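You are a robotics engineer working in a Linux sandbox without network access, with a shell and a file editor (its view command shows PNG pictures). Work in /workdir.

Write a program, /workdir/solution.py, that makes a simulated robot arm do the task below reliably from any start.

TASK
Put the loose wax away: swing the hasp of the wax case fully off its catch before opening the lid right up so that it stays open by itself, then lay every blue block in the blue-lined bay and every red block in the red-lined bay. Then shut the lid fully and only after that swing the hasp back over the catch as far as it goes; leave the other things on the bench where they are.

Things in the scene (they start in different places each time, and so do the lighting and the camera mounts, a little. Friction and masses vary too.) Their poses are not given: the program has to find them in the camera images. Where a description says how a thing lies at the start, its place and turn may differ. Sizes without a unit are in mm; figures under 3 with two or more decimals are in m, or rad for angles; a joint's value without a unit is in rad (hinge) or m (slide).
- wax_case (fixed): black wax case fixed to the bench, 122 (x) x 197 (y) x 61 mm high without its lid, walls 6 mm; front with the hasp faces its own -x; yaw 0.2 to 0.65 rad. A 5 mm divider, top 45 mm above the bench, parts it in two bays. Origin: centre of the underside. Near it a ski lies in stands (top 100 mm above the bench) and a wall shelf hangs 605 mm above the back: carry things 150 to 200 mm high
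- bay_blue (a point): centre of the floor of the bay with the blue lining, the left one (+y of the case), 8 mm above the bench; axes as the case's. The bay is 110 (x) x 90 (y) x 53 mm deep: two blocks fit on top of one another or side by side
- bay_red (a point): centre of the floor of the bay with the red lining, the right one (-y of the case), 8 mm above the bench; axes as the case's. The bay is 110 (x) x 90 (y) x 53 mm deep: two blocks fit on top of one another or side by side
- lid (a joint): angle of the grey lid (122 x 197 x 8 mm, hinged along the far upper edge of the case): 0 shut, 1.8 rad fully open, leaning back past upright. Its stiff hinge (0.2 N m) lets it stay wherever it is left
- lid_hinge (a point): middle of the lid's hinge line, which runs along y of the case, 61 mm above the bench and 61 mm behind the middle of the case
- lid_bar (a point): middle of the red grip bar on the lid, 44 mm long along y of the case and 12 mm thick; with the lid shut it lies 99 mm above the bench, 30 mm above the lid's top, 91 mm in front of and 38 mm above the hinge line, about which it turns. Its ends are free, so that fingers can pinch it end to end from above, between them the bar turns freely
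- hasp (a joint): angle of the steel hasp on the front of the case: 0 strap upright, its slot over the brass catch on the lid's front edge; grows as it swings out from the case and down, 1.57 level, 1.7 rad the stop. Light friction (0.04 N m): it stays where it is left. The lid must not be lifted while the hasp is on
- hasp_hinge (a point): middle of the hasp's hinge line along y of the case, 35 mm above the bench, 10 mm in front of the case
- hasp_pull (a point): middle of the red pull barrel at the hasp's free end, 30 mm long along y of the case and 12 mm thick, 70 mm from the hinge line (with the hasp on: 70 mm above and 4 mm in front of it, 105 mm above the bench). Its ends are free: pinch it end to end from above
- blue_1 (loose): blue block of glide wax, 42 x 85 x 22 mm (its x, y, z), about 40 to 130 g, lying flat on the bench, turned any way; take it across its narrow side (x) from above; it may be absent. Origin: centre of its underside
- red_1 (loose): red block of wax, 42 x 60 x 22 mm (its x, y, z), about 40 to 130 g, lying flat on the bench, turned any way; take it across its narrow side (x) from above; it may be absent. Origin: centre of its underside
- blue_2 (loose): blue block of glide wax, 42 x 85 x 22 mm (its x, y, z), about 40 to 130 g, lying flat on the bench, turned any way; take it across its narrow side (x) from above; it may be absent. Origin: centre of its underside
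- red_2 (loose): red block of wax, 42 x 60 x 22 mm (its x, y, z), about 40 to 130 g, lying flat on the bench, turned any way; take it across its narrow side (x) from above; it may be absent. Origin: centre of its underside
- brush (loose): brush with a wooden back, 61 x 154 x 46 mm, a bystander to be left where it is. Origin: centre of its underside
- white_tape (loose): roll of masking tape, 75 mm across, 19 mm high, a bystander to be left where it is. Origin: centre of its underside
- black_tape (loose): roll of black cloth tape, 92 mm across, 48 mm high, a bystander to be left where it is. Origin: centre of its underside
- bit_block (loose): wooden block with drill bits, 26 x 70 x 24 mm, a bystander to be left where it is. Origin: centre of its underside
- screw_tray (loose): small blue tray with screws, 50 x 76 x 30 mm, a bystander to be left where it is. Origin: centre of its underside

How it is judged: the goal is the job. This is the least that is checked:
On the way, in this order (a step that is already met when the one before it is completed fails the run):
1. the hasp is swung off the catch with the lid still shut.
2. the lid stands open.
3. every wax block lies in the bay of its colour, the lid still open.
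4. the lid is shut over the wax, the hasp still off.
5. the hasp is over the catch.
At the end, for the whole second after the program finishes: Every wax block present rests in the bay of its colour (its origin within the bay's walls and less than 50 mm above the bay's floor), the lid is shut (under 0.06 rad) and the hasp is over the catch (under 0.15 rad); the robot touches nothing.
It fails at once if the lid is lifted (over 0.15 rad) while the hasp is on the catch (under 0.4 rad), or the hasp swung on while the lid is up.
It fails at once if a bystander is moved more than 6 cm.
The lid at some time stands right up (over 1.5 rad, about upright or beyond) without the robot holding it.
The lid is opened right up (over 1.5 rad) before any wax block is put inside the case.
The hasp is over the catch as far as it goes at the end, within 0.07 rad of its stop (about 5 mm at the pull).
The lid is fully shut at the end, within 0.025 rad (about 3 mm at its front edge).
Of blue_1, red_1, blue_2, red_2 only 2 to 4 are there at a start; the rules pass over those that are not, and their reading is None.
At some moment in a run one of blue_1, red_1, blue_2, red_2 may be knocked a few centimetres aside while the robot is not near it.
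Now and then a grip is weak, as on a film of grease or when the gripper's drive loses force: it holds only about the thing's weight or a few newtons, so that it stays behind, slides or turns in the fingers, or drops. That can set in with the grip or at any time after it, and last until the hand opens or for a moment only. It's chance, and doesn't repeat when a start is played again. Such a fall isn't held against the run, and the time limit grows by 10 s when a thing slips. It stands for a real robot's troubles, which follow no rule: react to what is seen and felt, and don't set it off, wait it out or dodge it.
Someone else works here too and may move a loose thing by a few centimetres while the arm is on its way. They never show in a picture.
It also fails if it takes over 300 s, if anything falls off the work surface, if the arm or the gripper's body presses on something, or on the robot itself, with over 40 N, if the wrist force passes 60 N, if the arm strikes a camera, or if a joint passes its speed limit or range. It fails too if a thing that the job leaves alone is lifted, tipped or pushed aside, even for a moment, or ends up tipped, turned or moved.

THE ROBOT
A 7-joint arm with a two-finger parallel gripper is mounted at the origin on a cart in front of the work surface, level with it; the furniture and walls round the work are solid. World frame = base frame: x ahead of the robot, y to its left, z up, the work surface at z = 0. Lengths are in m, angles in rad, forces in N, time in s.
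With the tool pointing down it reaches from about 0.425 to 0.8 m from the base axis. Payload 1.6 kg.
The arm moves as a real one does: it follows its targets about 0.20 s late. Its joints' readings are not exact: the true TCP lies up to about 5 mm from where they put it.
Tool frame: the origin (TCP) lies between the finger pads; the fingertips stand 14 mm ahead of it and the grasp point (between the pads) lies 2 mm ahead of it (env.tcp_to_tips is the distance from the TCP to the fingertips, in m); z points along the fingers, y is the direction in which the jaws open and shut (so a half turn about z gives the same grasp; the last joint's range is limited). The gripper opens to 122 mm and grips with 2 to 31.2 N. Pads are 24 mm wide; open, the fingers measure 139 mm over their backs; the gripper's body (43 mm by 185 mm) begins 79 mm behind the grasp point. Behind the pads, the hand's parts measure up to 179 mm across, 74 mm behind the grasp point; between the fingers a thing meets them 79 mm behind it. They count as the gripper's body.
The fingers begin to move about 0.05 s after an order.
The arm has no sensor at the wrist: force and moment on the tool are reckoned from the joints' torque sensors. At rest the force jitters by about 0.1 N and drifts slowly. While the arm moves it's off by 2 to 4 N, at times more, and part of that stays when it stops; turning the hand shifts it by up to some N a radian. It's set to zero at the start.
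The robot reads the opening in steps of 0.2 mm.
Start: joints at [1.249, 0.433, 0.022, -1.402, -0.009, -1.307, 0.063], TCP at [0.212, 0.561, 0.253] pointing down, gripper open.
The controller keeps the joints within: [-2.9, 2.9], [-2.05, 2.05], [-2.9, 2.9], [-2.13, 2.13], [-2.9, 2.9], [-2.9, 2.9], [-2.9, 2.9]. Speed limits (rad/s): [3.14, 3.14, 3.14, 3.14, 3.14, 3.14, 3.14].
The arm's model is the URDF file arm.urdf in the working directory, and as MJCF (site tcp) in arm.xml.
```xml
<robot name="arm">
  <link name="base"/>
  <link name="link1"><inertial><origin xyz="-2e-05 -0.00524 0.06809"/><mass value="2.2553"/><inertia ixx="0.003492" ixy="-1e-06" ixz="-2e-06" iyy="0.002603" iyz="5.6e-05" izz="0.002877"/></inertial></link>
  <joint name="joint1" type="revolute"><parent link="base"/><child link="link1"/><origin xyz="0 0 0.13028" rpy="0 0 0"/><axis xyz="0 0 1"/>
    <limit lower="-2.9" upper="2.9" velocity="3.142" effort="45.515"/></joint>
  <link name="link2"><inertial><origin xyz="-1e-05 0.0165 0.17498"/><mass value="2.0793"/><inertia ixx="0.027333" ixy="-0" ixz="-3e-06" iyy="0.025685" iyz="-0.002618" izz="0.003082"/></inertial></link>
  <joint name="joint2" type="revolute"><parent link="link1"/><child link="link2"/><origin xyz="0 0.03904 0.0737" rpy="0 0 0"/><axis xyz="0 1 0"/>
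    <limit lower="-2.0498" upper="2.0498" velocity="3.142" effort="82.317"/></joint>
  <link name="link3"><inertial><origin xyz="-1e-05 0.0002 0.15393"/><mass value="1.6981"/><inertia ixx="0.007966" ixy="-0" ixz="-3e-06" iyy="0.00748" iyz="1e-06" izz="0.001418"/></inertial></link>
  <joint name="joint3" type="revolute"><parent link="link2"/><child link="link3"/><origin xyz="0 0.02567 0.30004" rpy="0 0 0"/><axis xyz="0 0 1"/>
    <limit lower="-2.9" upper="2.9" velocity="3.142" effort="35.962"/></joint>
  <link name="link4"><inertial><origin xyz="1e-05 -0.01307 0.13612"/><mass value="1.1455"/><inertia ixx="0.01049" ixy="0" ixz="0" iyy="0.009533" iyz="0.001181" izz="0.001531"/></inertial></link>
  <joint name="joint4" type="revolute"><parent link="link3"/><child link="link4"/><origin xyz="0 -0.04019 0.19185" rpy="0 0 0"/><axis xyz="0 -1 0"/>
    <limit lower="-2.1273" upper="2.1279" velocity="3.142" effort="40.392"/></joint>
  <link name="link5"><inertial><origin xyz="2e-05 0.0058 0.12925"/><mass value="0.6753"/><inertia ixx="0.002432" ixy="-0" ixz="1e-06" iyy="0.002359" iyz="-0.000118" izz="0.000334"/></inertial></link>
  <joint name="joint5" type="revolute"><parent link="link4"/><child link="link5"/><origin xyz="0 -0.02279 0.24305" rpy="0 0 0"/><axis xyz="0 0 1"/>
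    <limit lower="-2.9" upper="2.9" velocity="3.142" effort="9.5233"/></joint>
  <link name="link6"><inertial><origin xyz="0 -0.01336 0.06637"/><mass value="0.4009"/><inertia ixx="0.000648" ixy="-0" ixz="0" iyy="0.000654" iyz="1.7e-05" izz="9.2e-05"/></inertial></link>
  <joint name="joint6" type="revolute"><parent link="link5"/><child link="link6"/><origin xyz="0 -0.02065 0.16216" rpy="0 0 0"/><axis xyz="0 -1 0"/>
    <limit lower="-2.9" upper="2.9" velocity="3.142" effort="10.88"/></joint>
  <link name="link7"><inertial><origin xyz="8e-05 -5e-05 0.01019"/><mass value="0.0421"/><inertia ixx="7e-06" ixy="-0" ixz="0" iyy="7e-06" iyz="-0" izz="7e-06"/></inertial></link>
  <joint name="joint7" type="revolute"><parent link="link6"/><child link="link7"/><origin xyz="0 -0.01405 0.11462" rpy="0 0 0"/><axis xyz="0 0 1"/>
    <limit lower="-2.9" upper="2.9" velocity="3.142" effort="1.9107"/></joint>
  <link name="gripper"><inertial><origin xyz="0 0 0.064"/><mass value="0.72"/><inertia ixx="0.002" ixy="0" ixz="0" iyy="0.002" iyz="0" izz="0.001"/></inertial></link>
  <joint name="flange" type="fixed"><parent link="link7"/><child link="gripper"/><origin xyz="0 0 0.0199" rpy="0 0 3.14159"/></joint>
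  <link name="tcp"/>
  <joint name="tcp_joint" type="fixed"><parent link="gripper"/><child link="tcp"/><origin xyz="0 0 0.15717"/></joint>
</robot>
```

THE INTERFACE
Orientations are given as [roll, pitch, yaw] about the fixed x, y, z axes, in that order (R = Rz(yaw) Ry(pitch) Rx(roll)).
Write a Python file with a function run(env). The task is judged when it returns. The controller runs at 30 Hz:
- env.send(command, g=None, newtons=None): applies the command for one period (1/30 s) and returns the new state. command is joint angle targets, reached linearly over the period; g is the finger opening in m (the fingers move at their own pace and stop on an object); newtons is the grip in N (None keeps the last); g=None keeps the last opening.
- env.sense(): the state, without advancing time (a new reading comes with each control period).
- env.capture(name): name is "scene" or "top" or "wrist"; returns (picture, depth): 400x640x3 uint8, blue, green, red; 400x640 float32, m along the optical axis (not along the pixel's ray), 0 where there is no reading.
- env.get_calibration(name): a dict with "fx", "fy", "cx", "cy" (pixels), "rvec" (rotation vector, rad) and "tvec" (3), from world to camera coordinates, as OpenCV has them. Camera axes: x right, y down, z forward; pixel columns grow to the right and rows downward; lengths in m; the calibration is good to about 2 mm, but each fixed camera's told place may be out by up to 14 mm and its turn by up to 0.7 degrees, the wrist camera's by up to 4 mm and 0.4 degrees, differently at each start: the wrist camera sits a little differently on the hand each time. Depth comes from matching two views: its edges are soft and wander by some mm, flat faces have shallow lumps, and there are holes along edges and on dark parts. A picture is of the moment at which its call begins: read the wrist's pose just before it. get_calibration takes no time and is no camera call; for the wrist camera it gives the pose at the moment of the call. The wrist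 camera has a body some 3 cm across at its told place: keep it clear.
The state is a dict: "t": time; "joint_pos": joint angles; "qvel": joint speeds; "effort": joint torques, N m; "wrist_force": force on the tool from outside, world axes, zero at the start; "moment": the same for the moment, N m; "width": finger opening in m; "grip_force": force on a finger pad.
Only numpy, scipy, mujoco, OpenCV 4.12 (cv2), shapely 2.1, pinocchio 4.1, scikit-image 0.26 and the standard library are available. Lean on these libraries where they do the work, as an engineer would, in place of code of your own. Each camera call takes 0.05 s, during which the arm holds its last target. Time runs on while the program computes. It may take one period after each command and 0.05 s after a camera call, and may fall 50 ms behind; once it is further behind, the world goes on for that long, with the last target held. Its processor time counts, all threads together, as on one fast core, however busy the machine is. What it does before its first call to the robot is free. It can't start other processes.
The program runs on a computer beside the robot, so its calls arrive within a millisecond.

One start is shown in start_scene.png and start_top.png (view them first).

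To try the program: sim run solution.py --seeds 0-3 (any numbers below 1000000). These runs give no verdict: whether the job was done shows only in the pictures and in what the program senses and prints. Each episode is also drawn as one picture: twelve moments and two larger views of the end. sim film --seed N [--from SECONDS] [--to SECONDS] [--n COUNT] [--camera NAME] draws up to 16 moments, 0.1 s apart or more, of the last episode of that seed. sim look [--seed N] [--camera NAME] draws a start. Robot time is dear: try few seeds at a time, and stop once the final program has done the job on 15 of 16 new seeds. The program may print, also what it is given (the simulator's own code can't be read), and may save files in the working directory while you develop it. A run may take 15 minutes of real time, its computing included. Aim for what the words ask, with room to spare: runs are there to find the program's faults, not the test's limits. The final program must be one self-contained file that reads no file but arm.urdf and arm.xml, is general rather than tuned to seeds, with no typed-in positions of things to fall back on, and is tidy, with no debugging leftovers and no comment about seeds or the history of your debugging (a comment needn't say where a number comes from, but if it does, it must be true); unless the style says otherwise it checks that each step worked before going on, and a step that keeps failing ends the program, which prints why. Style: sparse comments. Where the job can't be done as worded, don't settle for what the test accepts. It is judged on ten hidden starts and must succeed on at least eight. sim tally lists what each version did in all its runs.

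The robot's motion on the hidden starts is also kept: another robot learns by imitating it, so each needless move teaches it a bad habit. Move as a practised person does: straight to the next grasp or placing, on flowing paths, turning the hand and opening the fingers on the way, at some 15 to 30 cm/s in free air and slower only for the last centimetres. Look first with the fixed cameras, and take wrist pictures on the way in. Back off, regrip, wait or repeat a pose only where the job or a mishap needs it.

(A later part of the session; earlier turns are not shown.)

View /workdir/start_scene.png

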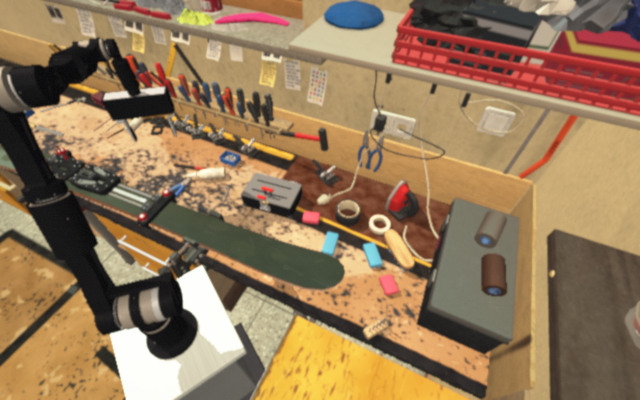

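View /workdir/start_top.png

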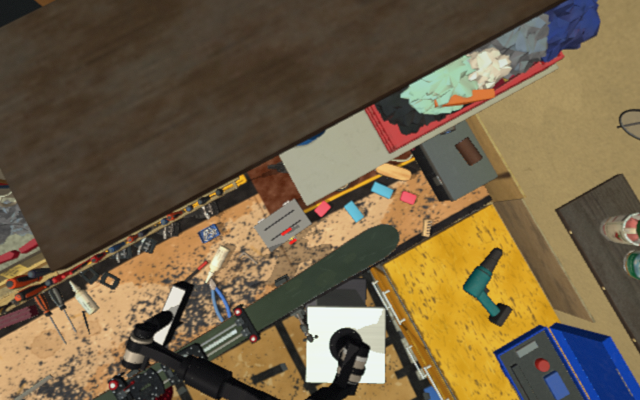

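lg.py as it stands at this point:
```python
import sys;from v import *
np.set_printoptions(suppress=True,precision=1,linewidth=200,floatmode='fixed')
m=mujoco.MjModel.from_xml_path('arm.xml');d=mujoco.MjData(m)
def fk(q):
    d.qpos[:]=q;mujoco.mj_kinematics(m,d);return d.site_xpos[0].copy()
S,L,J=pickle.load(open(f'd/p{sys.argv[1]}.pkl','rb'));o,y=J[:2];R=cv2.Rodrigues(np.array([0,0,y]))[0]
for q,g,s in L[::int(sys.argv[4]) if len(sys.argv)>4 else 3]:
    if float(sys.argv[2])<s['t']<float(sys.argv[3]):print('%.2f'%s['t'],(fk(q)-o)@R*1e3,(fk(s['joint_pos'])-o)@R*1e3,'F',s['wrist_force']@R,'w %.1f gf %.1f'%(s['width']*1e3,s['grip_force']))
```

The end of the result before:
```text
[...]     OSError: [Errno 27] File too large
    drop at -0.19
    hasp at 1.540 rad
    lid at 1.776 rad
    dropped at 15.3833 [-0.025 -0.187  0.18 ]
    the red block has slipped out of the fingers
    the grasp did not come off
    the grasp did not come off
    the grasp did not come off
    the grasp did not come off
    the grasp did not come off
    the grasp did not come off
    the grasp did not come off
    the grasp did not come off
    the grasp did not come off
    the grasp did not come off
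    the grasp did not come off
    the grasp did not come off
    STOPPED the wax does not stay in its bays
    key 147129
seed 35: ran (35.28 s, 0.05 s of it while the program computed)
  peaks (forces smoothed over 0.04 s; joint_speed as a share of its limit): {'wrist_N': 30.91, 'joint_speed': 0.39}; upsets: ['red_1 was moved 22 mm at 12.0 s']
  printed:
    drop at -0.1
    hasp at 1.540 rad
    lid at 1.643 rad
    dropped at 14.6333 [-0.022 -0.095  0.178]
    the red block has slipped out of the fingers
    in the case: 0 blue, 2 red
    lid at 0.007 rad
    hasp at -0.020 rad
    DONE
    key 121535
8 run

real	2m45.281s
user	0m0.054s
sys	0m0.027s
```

```bash
cd /workdir; for i in 30 32 7 5 35; do echo == $i; sed -n '6,20p' d/t$i.txt | cut -c1-260; done; python lg.py 7 14 15.5 3;  python lg.py 35 14.6 15.8 2; sim film --seed 32 --from 15.4 --to 24 --n 12 --camera wrist;  sim film --seed 30 --from 19 --to 26 --n 8 --camera wrist; df -h . | tail -1
```

```text
== 30
14.87-15.02 #9 look_at_block G(B(blue [ 0.572 -0.073  0.01 ] yaw -2.61 n [0. 0. 1.] seen 0.76) [ 0.572 -0.073  0.017  0.528  0.     0.     0.6  ] op 0.072 side 0 cost 1.0 True)
19.18-19.27 #10 look_in_hand None
16.25-20.13 #10 place False
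20.13-20.42 #13 take_stock {'blue': 0, 'red': 0} [B(blue [ 0.536 -0.221  0.011] yaw 2.10 n [0. 0. 1.] seen 0.75), B(blue [0.506 0.295 0.039] yaw 2.04 n [ 0.195 -0.397  0.897] seen 0.80)] {}
20.42-20.62 #13 next_grasp G(B(blue [0.506 0.295 0.039] yaw 2.04 n [ 0.195 -0.397  0.897] seen 0.80) [ 0.508  0.292  0.045  3.615  0.008 -0.258  0.9  ] op 0.115 side 1 cost 8.4 True)
21.08-21.33 #14 look_at_block G(B(blue [0.507 0.294 0.038] yaw 2.04 n [ 0.198 -0.39   0.899] seen 0.76) [ 0.508  0.291  0.044  3.613  0.    -0.253  0.9  ] op 0.115 side 1 cost 11.5 True)
24.23-24.52 #17 take_stock {'blue': 0, 'red': 0} [B(blue [ 0.536 -0.221  0.011] yaw 2.10 n [0. 0. 1.] seen 0.74), B(blue [0.507 0.292 0.036] yaw 2.02 n [ 0.2   -0.393  0.897] seen 0.80)] {}
24.52-24.72 #17 next_grasp G(B(blue [0.507 0.292 0.036] yaw 2.02 n [ 0.2   -0.393  0.897] seen 0.80) [ 0.508  0.289  0.042  3.592 -0.01  -0.257  0.9  ] op 0.115 side 1 cost 8.4 True)
24.72-24.93 #18 look_at_block G(B(blue [0.507 0.292 0.036] yaw 2.02 n [ 0.2   -0.393  0.897] seen 0.79) [ 0.508  0.29   0.042  3.592 -0.01  -0.257  0.9  ] op 0.115 side 1 cost 9.1 True)
27.73-28.02 #21 take_stock {'blue': 0, 'red': 0} [B(blue [ 0.536 -0.222  0.011] yaw 2.12 n [0. 0. 1.] seen 0.70), B(blue [0.507 0.292 0.036] yaw 2.04 n [ 0.199 -0.392  0.898] seen 0.79)] {}
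28.02-28.25 #21 next_grasp G(B(blue [0.507 0.292 0.036] yaw 2.04 n [ 0.199 -0.392  0.898] seen 0.79) [ 0.508  0.29   0.042  3.613  0.001 -0.255  0.9  ] op 0.115 side 1 cost 8.4 True)
28.25-28.50 #22 look_at_block G(B(blue [0.507 0.292 0.036] yaw 2.04 n [ 0.202 -0.394  0.897] seen 0.79) [ 0.509  0.289  0.042  3.612 -0.002 -0.258  0.9  ] op 0.115 side 1 cost 9.1 True)
31.33-31.62 #25 take_stock {'blue': 0, 'red': 0} [B(blue [ 0.536 -0.221  0.011] yaw 2.12 n [0. 0. 1.] seen 0.76), B(blue [0.507 0.292 0.036] yaw 2.02 n [ 0.201 -0.391  0.898] seen 0.81)] {}
31.62-31.78 #25 next_grasp G(B(blue [0.507 0.292 0.036] yaw 2.02 n [ 0.201 -0.391  0.898] seen 0.81) [ 0.512  0.291  0.048  3.591 -0.012 -0.455  1.1  ] op 0.093 side 1 cost 8.0 True)
31.78-32.03 #26 look_at_block G(B(blue [0.507 0.293 0.036] yaw 2.02 n [ 0.2   -0.393  0.898] seen 0.80) [ 0.508  0.29   0.043  3.592 -0.01  -0.257  0.9  ] op 0.115 side 1 cost 9.7 True)
== 32
15.78-15.87 #9 look_in_hand None
13.32-16.60 #9 place False
16.60-16.88 #12 take_stock {'blue': 0, 'red': 0} [B(blue [ 0.555 -0.215  0.011] yaw 1.65 n [0. 0. 1.] seen 0.70), B(red [0.517 0.177 0.011] yaw -2.59 n [0. 0. 1.] seen 0.70)] {}
16.88-16.95 #12 next_grasp G(B(red [0.517 0.177 0.011] yaw -2.59 n [0. 0. 1.] seen 0.70) [ 0.524  0.182  0.018 -2.589  0.     0.    -0.2  ] op 0.072 side 0 cost 3.2 True)
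20.32-20.43 #13 look_at_block G(B(red [0.519 0.175 0.011] yaw -2.61 n [0. 0. 1.] seen 0.70) [ 0.533  0.183  0.018 -2.614  0.     0.    -0.5  ] op 0.072 side 0 cost 6.4 True)
20.70-20.82 #14 look_at_block G(B(red [0.518 0.175 0.011] yaw -2.61 n [0. 0. 1.] seen 0.71) [ 0.532  0.183  0.018 -2.614  0.     0.    -0.5  ] op 0.072 side 0 cost 7.2 True)
23.35-23.63 #17 take_stock {'blue': 0, 'red': 0} [B(blue [ 0.554 -0.215  0.011] yaw 1.65 n [0. 0. 1.] seen 0.70), B(red [0.516 0.176 0.011] yaw -2.65 n [0. 0. 1.] seen 0.67)] {}
23.63-23.70 #17 next_grasp G(B(blue [ 0.554 -0.215  0.011] yaw 1.65 n [0. 0. 1.] seen 0.70) [ 0.554 -0.215  0.018  1.646  0.     0.     0.3  ] op 0.072 side 0 cost 1.0 True)
26.63-26.75 #18 look_at_block G(B(blue [ 0.514 -0.197  0.011] yaw 1.65 n [0. 0. 1.] seen 0.70) [ 0.516 -0.225  0.018  1.646  0.     0.     0.3  ] op 0.072 side 0 cost 2.4 True)
27.02-27.13 #19 look_at_block G(B(blue [ 0.514 -0.197  0.011] yaw 1.65 n [0. 0. 1.] seen 0.71) [ 0.516 -0.224  0.018  1.646  0.     0.     0.3  ] op 0.072 side 0 cost 1.9 True)
31.13-31.22 #20 look_in_hand B(blue [ 0.027 -0.001  0.007] yaw 0.02 n [-0.005  0.003 -1.   ] seen 1.00)
28.10-32.35 #20 place True
32.35-32.60 #23 take_stock {'blue': 1, 'red': 0} [B(red [0.517 0.178 0.011] yaw -2.65 n [0. 0. 1.] seen 0.65)] {'blue': array([0.   , 0.048, 0.019])}
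32.60-32.63 #23 next_grasp G(B(red [0.517 0.178 0.011] yaw -2.65 n [0. 0. 1.] seen 0.65) [ 0.524  0.182  0.018 -2.652  0.     0.    -0.5  ] op 0.072 side 0 cost 2.7 True)
36.37-36.48 #24 look_at_block G(B(red [0.516 0.176 0.011] yaw -2.65 n [0. 0. 1.] seen 0.67) [ 0.523  0.18   0.018 -2.652  0.     0.    -0.5  ] op 0.072 side 0 cost 6.5 True)
== 7
14.28-14.37 #9 look_in_hand None
12.35-15.13 #9 place False
15.13-15.38 #12 take_stock {'blue': 0, 'red': 0} [B(blue [ 0.579 -0.175  0.011] yaw 1.78 n [0. 0. 1.] seen 0.66), B(blue [0.484 0.277 0.02 ] yaw -2.73 n [0. 0. 1.] seen 0.79)] {}
15.38-15.45 #12 next_grasp G(B(blue [0.484 0.277 0.02 ] yaw -2.73 n [0. 0. 1.] seen 0.79) [0.484 0.277 0.027 3.556 0.    0.    0.2  ] op 0.072 side 0 cost 0.0 True)
15.92-16.03 #13 look_at_block G(B(blue [0.484 0.277 0.02 ] yaw -2.71 n [0. 0. 1.] seen 0.75) [0.484 0.277 0.027 3.575 0.    0.    0.35 ] op 0.072 side 0 cost 0.1 True)
18.10-18.38 #16 take_stock {'blue': 0, 'red': 0} [B(blue [ 0.579 -0.176  0.011] yaw 1.80 n [0. 0. 1.] seen 0.70), B(blue [0.485 0.274 0.02 ] yaw -2.75 n [0. 0. 1.] seen 0.75)] {}
18.38-18.45 #16 next_grasp G(B(blue [0.485 0.274 0.02 ] yaw -2.75 n [0. 0. 1.] seen 0.75) [0.485 0.274 0.027 3.537 0.    0.    0.2  ] op 0.072 side 0 cost 1.0 True)
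18.45-18.57 #17 look_at_block G(B(blue [0.484 0.274 0.02 ] yaw -2.75 n [0. 0. 1.] seen 0.76) [0.484 0.274 0.027 3.537 0.    0.    0.2  ] op 0.072 side 0 cost 0.9 True)
21.87-22.12 #20 take_stock {'blue': 0, 'red': 0} [B(blue [ 0.586 -0.175  0.011] yaw 1.81 n [0. 0. 1.] seen 0.69), B(blue [0.484 0.278 0.02 ] yaw -2.83 n [0. 0. 1.] seen 0.72)] {}
22.12-22.18 #20 next_grasp G(B(blue [0.484 0.278 0.02 ] yaw -2.83 n [0. 0. 1.] seen 0.72) [0.484 0.278 0.027 3.456 0.    0.    0.2  ] op 0.072 side 0 cost 0.0 True)
22.18-22.30 #21 look_at_block G(B(blue [0.483 0.278 0.02 ] yaw -2.85 n [0. 0. 1.] seen 0.73) [0.483 0.278 0.027 3.437 0.    0.    0.2  ] op 0.072 side 0 cost 0.0 True)
24.87-24.95 #22 look_in_hand B(blue [-0.001 -0.003  0.014] yaw 0.00 n [ 0.016  0.238 -0.971] seen 1.00)
23.97-26.28 #22 place True
26.28-26.57 #25 take_stock {'blue': 1, 'red': 0} [B(blue [ 0.58  -0.176  0.011] yaw 1.78 n [0. 0. 1.] seen 0.66)] {'blue': array([-0.001,  0.049,  0.018])}
26.57-26.60 #25 next_grasp G(B(blue [ 0.58  -0.176  0.011] yaw 1.78 n [0. 0. 1.] seen 0.66) [ 0.583 -0.189  0.018  1.784  0.     0.     0.2  ] op 0.072 side 0 cost 1.2 True)
== 5
14.78-14.87 #9 look_in_hand None
12.75-15.63 #9 place False
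15.63-15.92 #12 take_stock {'blue': 0, 'red': 0} [B(blue [ 0.616 -0.252  0.011] yaw -2.48 n [0. 0. 1.] seen 0.69), B(blue [0.545 0.256 0.019] yaw -3.06 n [0. 0. 1.] seen 0.80)] {}
15.92-16.02 #12 next_grasp G(B(blue [0.545 0.256 0.019] yaw -3.06 n [0. 0. 1.] seen 0.80) [0.545 0.256 0.026 3.223 0.    0.    0.3  ] op 0.050 side 0 cost 1.6 True)
16.78-16.90 #13 look_at_block G(B(blue [0.545 0.255 0.018] yaw -3.04 n [0. 0. 1.] seen 0.76) [0.517 0.253 0.025 3.242 0.    0.    0.3  ] op 0.050 side 0 cost 2.7 True)
19.00-19.08 #14 look_in_hand B(blue [-0.026 -0.001  0.008] yaw -0.00 n [ 0.01  -0.007 -1.   ] seen 1.00)
18.10-20.48 #14 place True
20.48-20.77 #17 take_stock {'blue': 1, 'red': 0} [B(blue [ 0.625 -0.252  0.011] yaw -2.46 n [0. 0. 1.] seen 0.69)] {'blue': array([-0.015,  0.048,  0.019])}
20.77-20.87 #17 next_grasp G(B(blue [ 0.625 -0.252  0.011] yaw -2.46 n [0. 0. 1.] seen 0.69) [ 0.636 -0.243  0.028  0.685  0.17  -0.2    0.3  ] op 0.072 side 0 cost 5.5 True)
23.93-24.08 #18 look_at_block G(B(blue [ 0.622 -0.253  0.011] yaw -2.49 n [0. 0. 1.] seen 0.81) [ 0.622 -0.253  0.029  0.647  0.34  -0.2    0.3  ] op 0.072 side 0 cost 6.1 True)
24.28-24.43 #19 look_at_block G(B(blue [ 0.623 -0.254  0.011] yaw -2.48 n [0. 0. 1.] seen 0.80) [ 0.634 -0.245  0.029  0.666  0.34  -0.2    0.3  ] op 0.072 side 0 cost 6.6 True)
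24.53-24.65 #20 look_at_block G(B(blue [ 0.623 -0.253  0.011] yaw -2.48 n [0. 0. 1.] seen 0.80) [ 0.623 -0.253  0.029  0.666  0.34  -0.2    0.3  ] op 0.072 side 0 cost 5.6 True)
24.68-24.80 #21 look_at_block G(B(blue [ 0.623 -0.254  0.011] yaw -2.48 n [0. 0. 1.] seen 0.80) [ 0.623 -0.254  0.029  0.666  0.34  -0.2    0.3  ] op 0.072 side 0 cost 5.5 True)
25.90-27.07 #21 place False
27.07-27.32 #24 take_stock {'blue': 1, 'red': 0} [B(blue [ 0.629 -0.261  0.011] yaw -2.44 n [0. 0. 1.] seen 0.78)] {'blue': array([-0.015,  0.048,  0.019])}
== 35
14.63-14.72 #9 look_in_hand B(red [ 0.    -0.002  0.007] yaw 0.00 n [-0.01   0.004 -1.   ] seen 1.00)
12.93-15.88 #9 place True
15.88-16.17 #12 take_stock {'blue': 0, 'red': 1} [B(red [ 0.603 -0.316  0.011] yaw -2.32 n [0. 0. 1.] seen 0.61)] {'red': array([ 0.004, -0.035,  0.02 ])}
16.17-16.33 #12 next_grasp G(B(red [ 0.603 -0.316  0.011] yaw -2.32 n [0. 0. 1.] seen 0.61) [ 0.603 -0.316  0.019 -3.889  0.17   0.    -1.   ] op 0.090 side 1 cost 7.1 True)
19.07-19.22 #13 look_at_block G(B(red [ 0.605 -0.316  0.01 ] yaw -2.30 n [0. 0. 1.] seen 0.71) [ 0.605 -0.316  0.018 -3.87   0.17   0.    -1.   ] op 0.090 side 1 cost 7.8 True)
23.32-23.40 #14 look_in_hand B(red [ 0.003 -0.002  0.008] yaw 1.57 n [-0.176 -0.001 -0.984] seen 1.00)
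20.42-24.87 #14 place True
24.87-25.12 #17 take_stock {'blue': 0, 'red': 2} [] {'red': array([ 0.004, -0.045,  0.042])}
29.35-29.43 #18 measure 0.0072716432540606835
33.07-33.15 #19 measure -0.020000000000000046
14.08 [ -7.4  -9.1 177.3] [-14.5 -62.5 182.0] F [-3.0  0.0 -0.8] w 52.2 gf 0.0
14.18 [ -4.3  15.4 170.6] [-11.1 -37.2 181.5] F [-4.3 -0.6  0.9] w 68.7 gf 0.0
14.28 [ -1.8  36.0 155.5] [ -7.6 -12.1 178.3] F [-3.3  0.4  1.4] w 59.3 gf 0.0
14.43 [ -0.4  47.1 131.3] [ -5.5  23.8 164.9] F [-3.4 -0.9  0.5] w 31.1 gf 0.0
14.53 [ -0.1  48.9 109.4] [ -1.7  38.6 151.1] F [-4.5  0.5  1.4] w 25.7 gf 0.0
14.63 [-0.1 48.9 96.6] [  1.4  46.3 132.7] F [-4.6  1.4 -0.3] w 42.8 gf 0.0
14.73 [-0.1 48.9 88.3] [  1.3  49.9 115.0] F [-4.2  1.1  0.8] w 55.7 gf 0.0
14.83 [-0.1 48.9 85.3] [  1.6  50.3 102.0] F [-3.4  0.3  0.8] w 57.8 gf 0.0
14.93 [-0.1 48.9 85.3] [ 0.7 50.3 93.0] F [-2.4  0.9  0.1] w 58.0 gf 0.0
15.03 [-0.1 48.9 85.3] [ 0.5 50.0 88.8] F [-3.7  0.9  0.7] w 58.0 gf 0.0
15.13 [-0.1 48.9 85.3] [ 0.3 50.0 87.0] F [-2.9  0.8  0.9] w 58.0 gf 0.0
15.38 [-0.1 48.9 86.2] [-0.0 49.4 85.7] F [-3.7  0.3  1.1] w 58.0 gf 0.0
15.48 [-0.1 48.9 92.1] [ 0.0 49.2 85.7] F [-3.8  0.7  0.8] w 58.0 gf 0.0
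14.72 [ -1.7 -51.3 141.2] [-12.8 -74.2 168.7] F [ 2.2  0.2 -0.3] w 41.9 gf 22.0
14.78 [ -0.0 -48.0 123.2] [ -7.7 -57.6 160.2] F [3.3 3.0 0.0] w 46.2 gf 0.0
14.85 [  0.2 -47.5 104.8] [ -3.3 -52.0 150.9] F [0.7 2.4 1.9] w 56.9 gf 0.0
14.92 [  0.2 -47.5  87.9] [  2.5 -51.7 138.7] F [2.1 1.7 3.3] w 68.1 gf 0.0
14.98 [  0.2 -47.5  73.7] [  3.0 -48.7 122.3] F [2.3 1.7 0.5] w 63.8 gf 0.0
15.05 [  0.2 -47.5  62.1] [  3.1 -46.3 105.5] F [1.8 2.5 1.6] w 53.0 gf 0.0
15.12 [  0.2 -47.5  52.6] [  2.9 -45.4  90.3] F [2.3 3.5 0.1] w 40.5 gf 0.0
15.18 [  0.2 -47.5  44.7] [  3.0 -45.3  76.9] F [1.5 1.6 1.3] w 27.5 gf 0.0
15.25 [  0.2 -47.5  38.2] [  2.5 -45.8  65.2] F [3.1 3.1 0.5] w 18.5 gf 0.0
15.32 [  0.2 -47.5  33.0] [  1.9 -46.3  55.2] F [2.6 2.6 0.4] w 27.0 gf 0.0
15.38 [  0.2 -47.5  30.1] [  1.5 -47.6  48.3] F [-0.0  3.6  4.3] w 39.0 gf 0.0
15.45 [  0.2 -47.5  29.5] [  2.4 -53.7  48.4] F [ 1.3  2.2 19.4] w 51.3 gf 9.7
15.52 [  0.2 -47.5  29.5] [  3.2 -54.4  48.2] F [-2.6  6.9 26.0] w 56.3 gf 13.7
15.58 [  0.2 -47.5  29.5] [  3.5 -53.8  48.2] F [-2.7  2.4 26.2] w 57.5 gf 20.4
15.65 [  0.2 -47.5  29.5] [  3.6 -53.7  48.2] F [-4.2  7.5 28.2] w 57.8 gf 15.1
15.72 [  0.2 -47.5  29.5] [  3.6 -53.7  48.2] F [-4.3  5.8 29.1] w 57.8 gf 19.1
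15.78 [  0.2 -47.5  29.5] [  3.6 -53.7  48.2] F [-4.3  6.9 29.2] w 57.8 gf 18.2
picture: /workdir/pics/part_1_32.png
picture: /workdir/pics/part_2_30.png
/dev/vda        252G  3.8G   78G   5% /
```

View /workdir/pics/part_1_32.png

View /workdir/pics/part_2_30.png

```bash
cd /workdir; python lg.py 7 16 17.4 2; sim film --seed 32 --from 20.5 --to 22.5 --n 4 --camera scene; sed -n '20,30p' d/t5.txt | cut -c1-220
```

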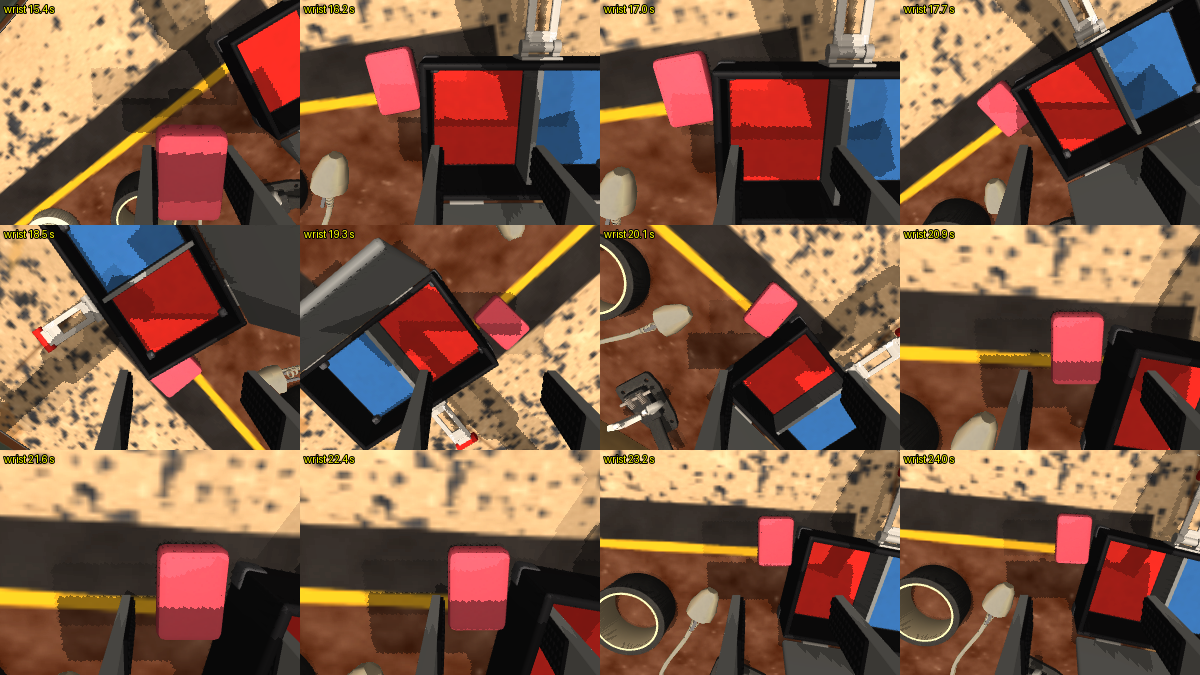

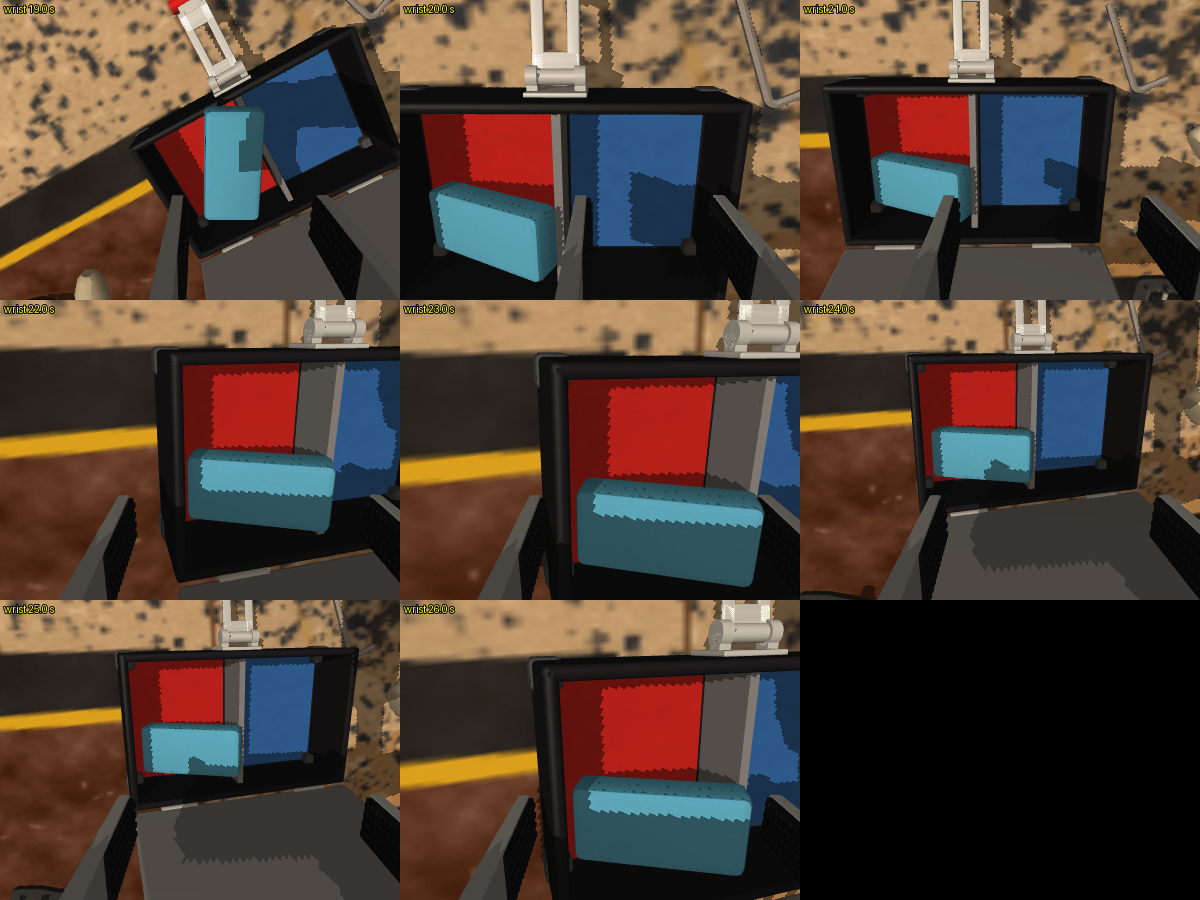

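```text
16.07 [ -0.2  -0.9 175.6] [ -1.0  33.4 162.5] F [-4.1  1.3  0.1] w 72.0 gf 0.0
16.13 [ -0.2 -14.6 165.8] [ -0.5  25.3 168.9] F [-3.8  2.8 -0.5] w 72.0 gf 0.0
16.20 [ -0.2 -22.8 150.0] [  1.2  14.3 171.6] F [-3.8  2.1 -0.3] w 72.0 gf 0.0
16.27 [ -0.1 -26.2 132.0] [  2.4  -1.8 167.3] F [-3.5  3.1  0.7] w 72.0 gf 0.0
16.33 [  0.1 -27.0 114.3] [  3.0 -17.3 157.8] F [-3.5  1.1  1.0] w 72.0 gf 0.0
16.40 [  0.2 -27.0  98.6] [  3.4 -32.0 147.4] F [-4.3 -1.7  2.0] w 72.0 gf 0.0
16.47 [  0.2 -27.0  85.2] [  2.9 -33.0 132.2] F [-4.0  1.2  2.2] w 72.0 gf 0.0
16.53 [  0.3 -27.0  73.6] [  1.9 -32.5 116.8] F [-4.4  1.1  1.2] w 72.0 gf 0.0
16.60 [  0.3 -27.0  63.6] [  2.1 -32.8 102.7] F [-4.9  0.9  1.2] w 72.0 gf 0.0
16.67 [  0.3 -27.0  55.1] [  2.2 -33.6  89.8] F [-2.6  0.3  0.4] w 72.0 gf 0.0
16.73 [  0.3 -27.0  47.8] [  2.4 -34.7  78.5] F [-3.1  0.8  1.5] w 72.0 gf 0.0
16.80 [  0.3 -27.0  41.5] [  2.6 -35.6  68.6] F [-3.5 -0.6  0.5] w 72.0 gf 0.0
16.87 [  0.3 -27.0  36.1] [  2.6 -34.6  59.7] F [-3.4  1.0  0.9] w 72.0 gf 0.1
16.93 [  3.3 -34.4  58.8] [  3.1 -34.4  58.4] F [-13.2  -3.6  32.5] w 72.0 gf 13.8
17.00 [  3.3 -34.4  59.8] [  3.8 -33.6  57.3] F [-12.9  -3.5  32.0] w 72.0 gf 17.5
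17.07 [  3.3 -34.4  63.0] [  6.2 -32.0  52.9] F [-3.2  0.2  0.0] w 72.0 gf 0.0
17.13 [  3.3 -34.4  68.5] [  1.1 -32.7  55.1] F [-5.1  1.2 -3.6] w 72.0 gf 3.1
17.20 [  3.3 -34.4  76.5] [  1.0 -29.5  55.9] F [-3.0  1.5 -0.7] w 72.0 gf 0.0
17.27 [  3.3 -34.4  87.7] [ -1.4 -30.8  59.7] F [-3.3  1.4 -0.7] w 72.0 gf 0.0
17.33 [  3.3 -34.4 102.8] [ -0.9 -34.5  66.9] F [-5.1  1.5 -1.8] w 72.0 gf 0.0
picture: /workdir/pics/part_3_32.png
27.07-27.32 #24 take_stock {'blue': 1, 'red': 0} [B(blue [ 0.629 -0.261  0.011] yaw -2.44 n [0. 0. 1.] seen 0.78)] {'blue': array([-0.015,  0.048,  0.019])}
27.32-27.42 #24 next_grasp G(B(blue [ 0.629 -0.261  0.011] yaw -2.44 n [0. 0. 1.] seen 0.78) [ 0.629 -0.261  0.018  2.275  0.     0.     0.3  ] op 0.115 side 1 cost 6.4 True)
28.68-28.83 #25 look_at_block G(B(blue [ 0.624 -0.262  0.01 ] yaw -2.46 n [0. 0. 1.] seen 0.77) [ 0.624 -0.262  0.017  2.256  0.     0.     0.3  ] op 0.103 side 1 cost 7.2 True)
30.03-31.30 #25 place False
31.30-31.58 #28 take_stock {'blue': 1, 'red': 0} [B(blue [ 0.616 -0.262  0.01 ] yaw -2.48 n [0. 0. 1.] seen 0.78)] {'blue': array([-0.015,  0.048,  0.019])}
31.58-31.68 #28 next_grasp G(B(blue [ 0.616 -0.262  0.01 ] yaw -2.48 n [0. 0. 1.] seen 0.78) [ 0.616 -0.262  0.017  2.237  0.     0.     0.3  ] op 0.115 side 1 cost 6.4 True)
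31.68-31.83 #29 look_at_block G(B(blue [ 0.616 -0.262  0.01 ] yaw -2.48 n [0. 0. 1.] seen 0.78) [ 0.616 -0.262  0.017  2.237  0.     0.     0.3  ] op 0.093 side 1 cost 7.6 True)
34.20-34.28 #30 look_in_hand B(blue [ 0.001 -0.001  0.008] yaw -1.59 n [ 0.001 -0.004 -1.   ] seen 1.00)
33.27-36.02 #30 place False
36.02-36.27 #33 take_stock {'blue': 1, 'red': 0} [B(blue [ 0.572 -0.183  0.01 ] yaw -2.61 n [0. 0. 1.] seen 0.78)] {'blue': array([-0.015,  0.048,  0.019])}
36.27-36.30 #33 next_grasp G(B(blue [ 0.572 -0.183  0.01 ] yaw -2.61 n [0. 0. 1.] seen 0.78) [ 0.572 -0.183  0.017  0.528  0.     0.     0.3  ] op 0.072 side 0 cost 1.4 True)
```

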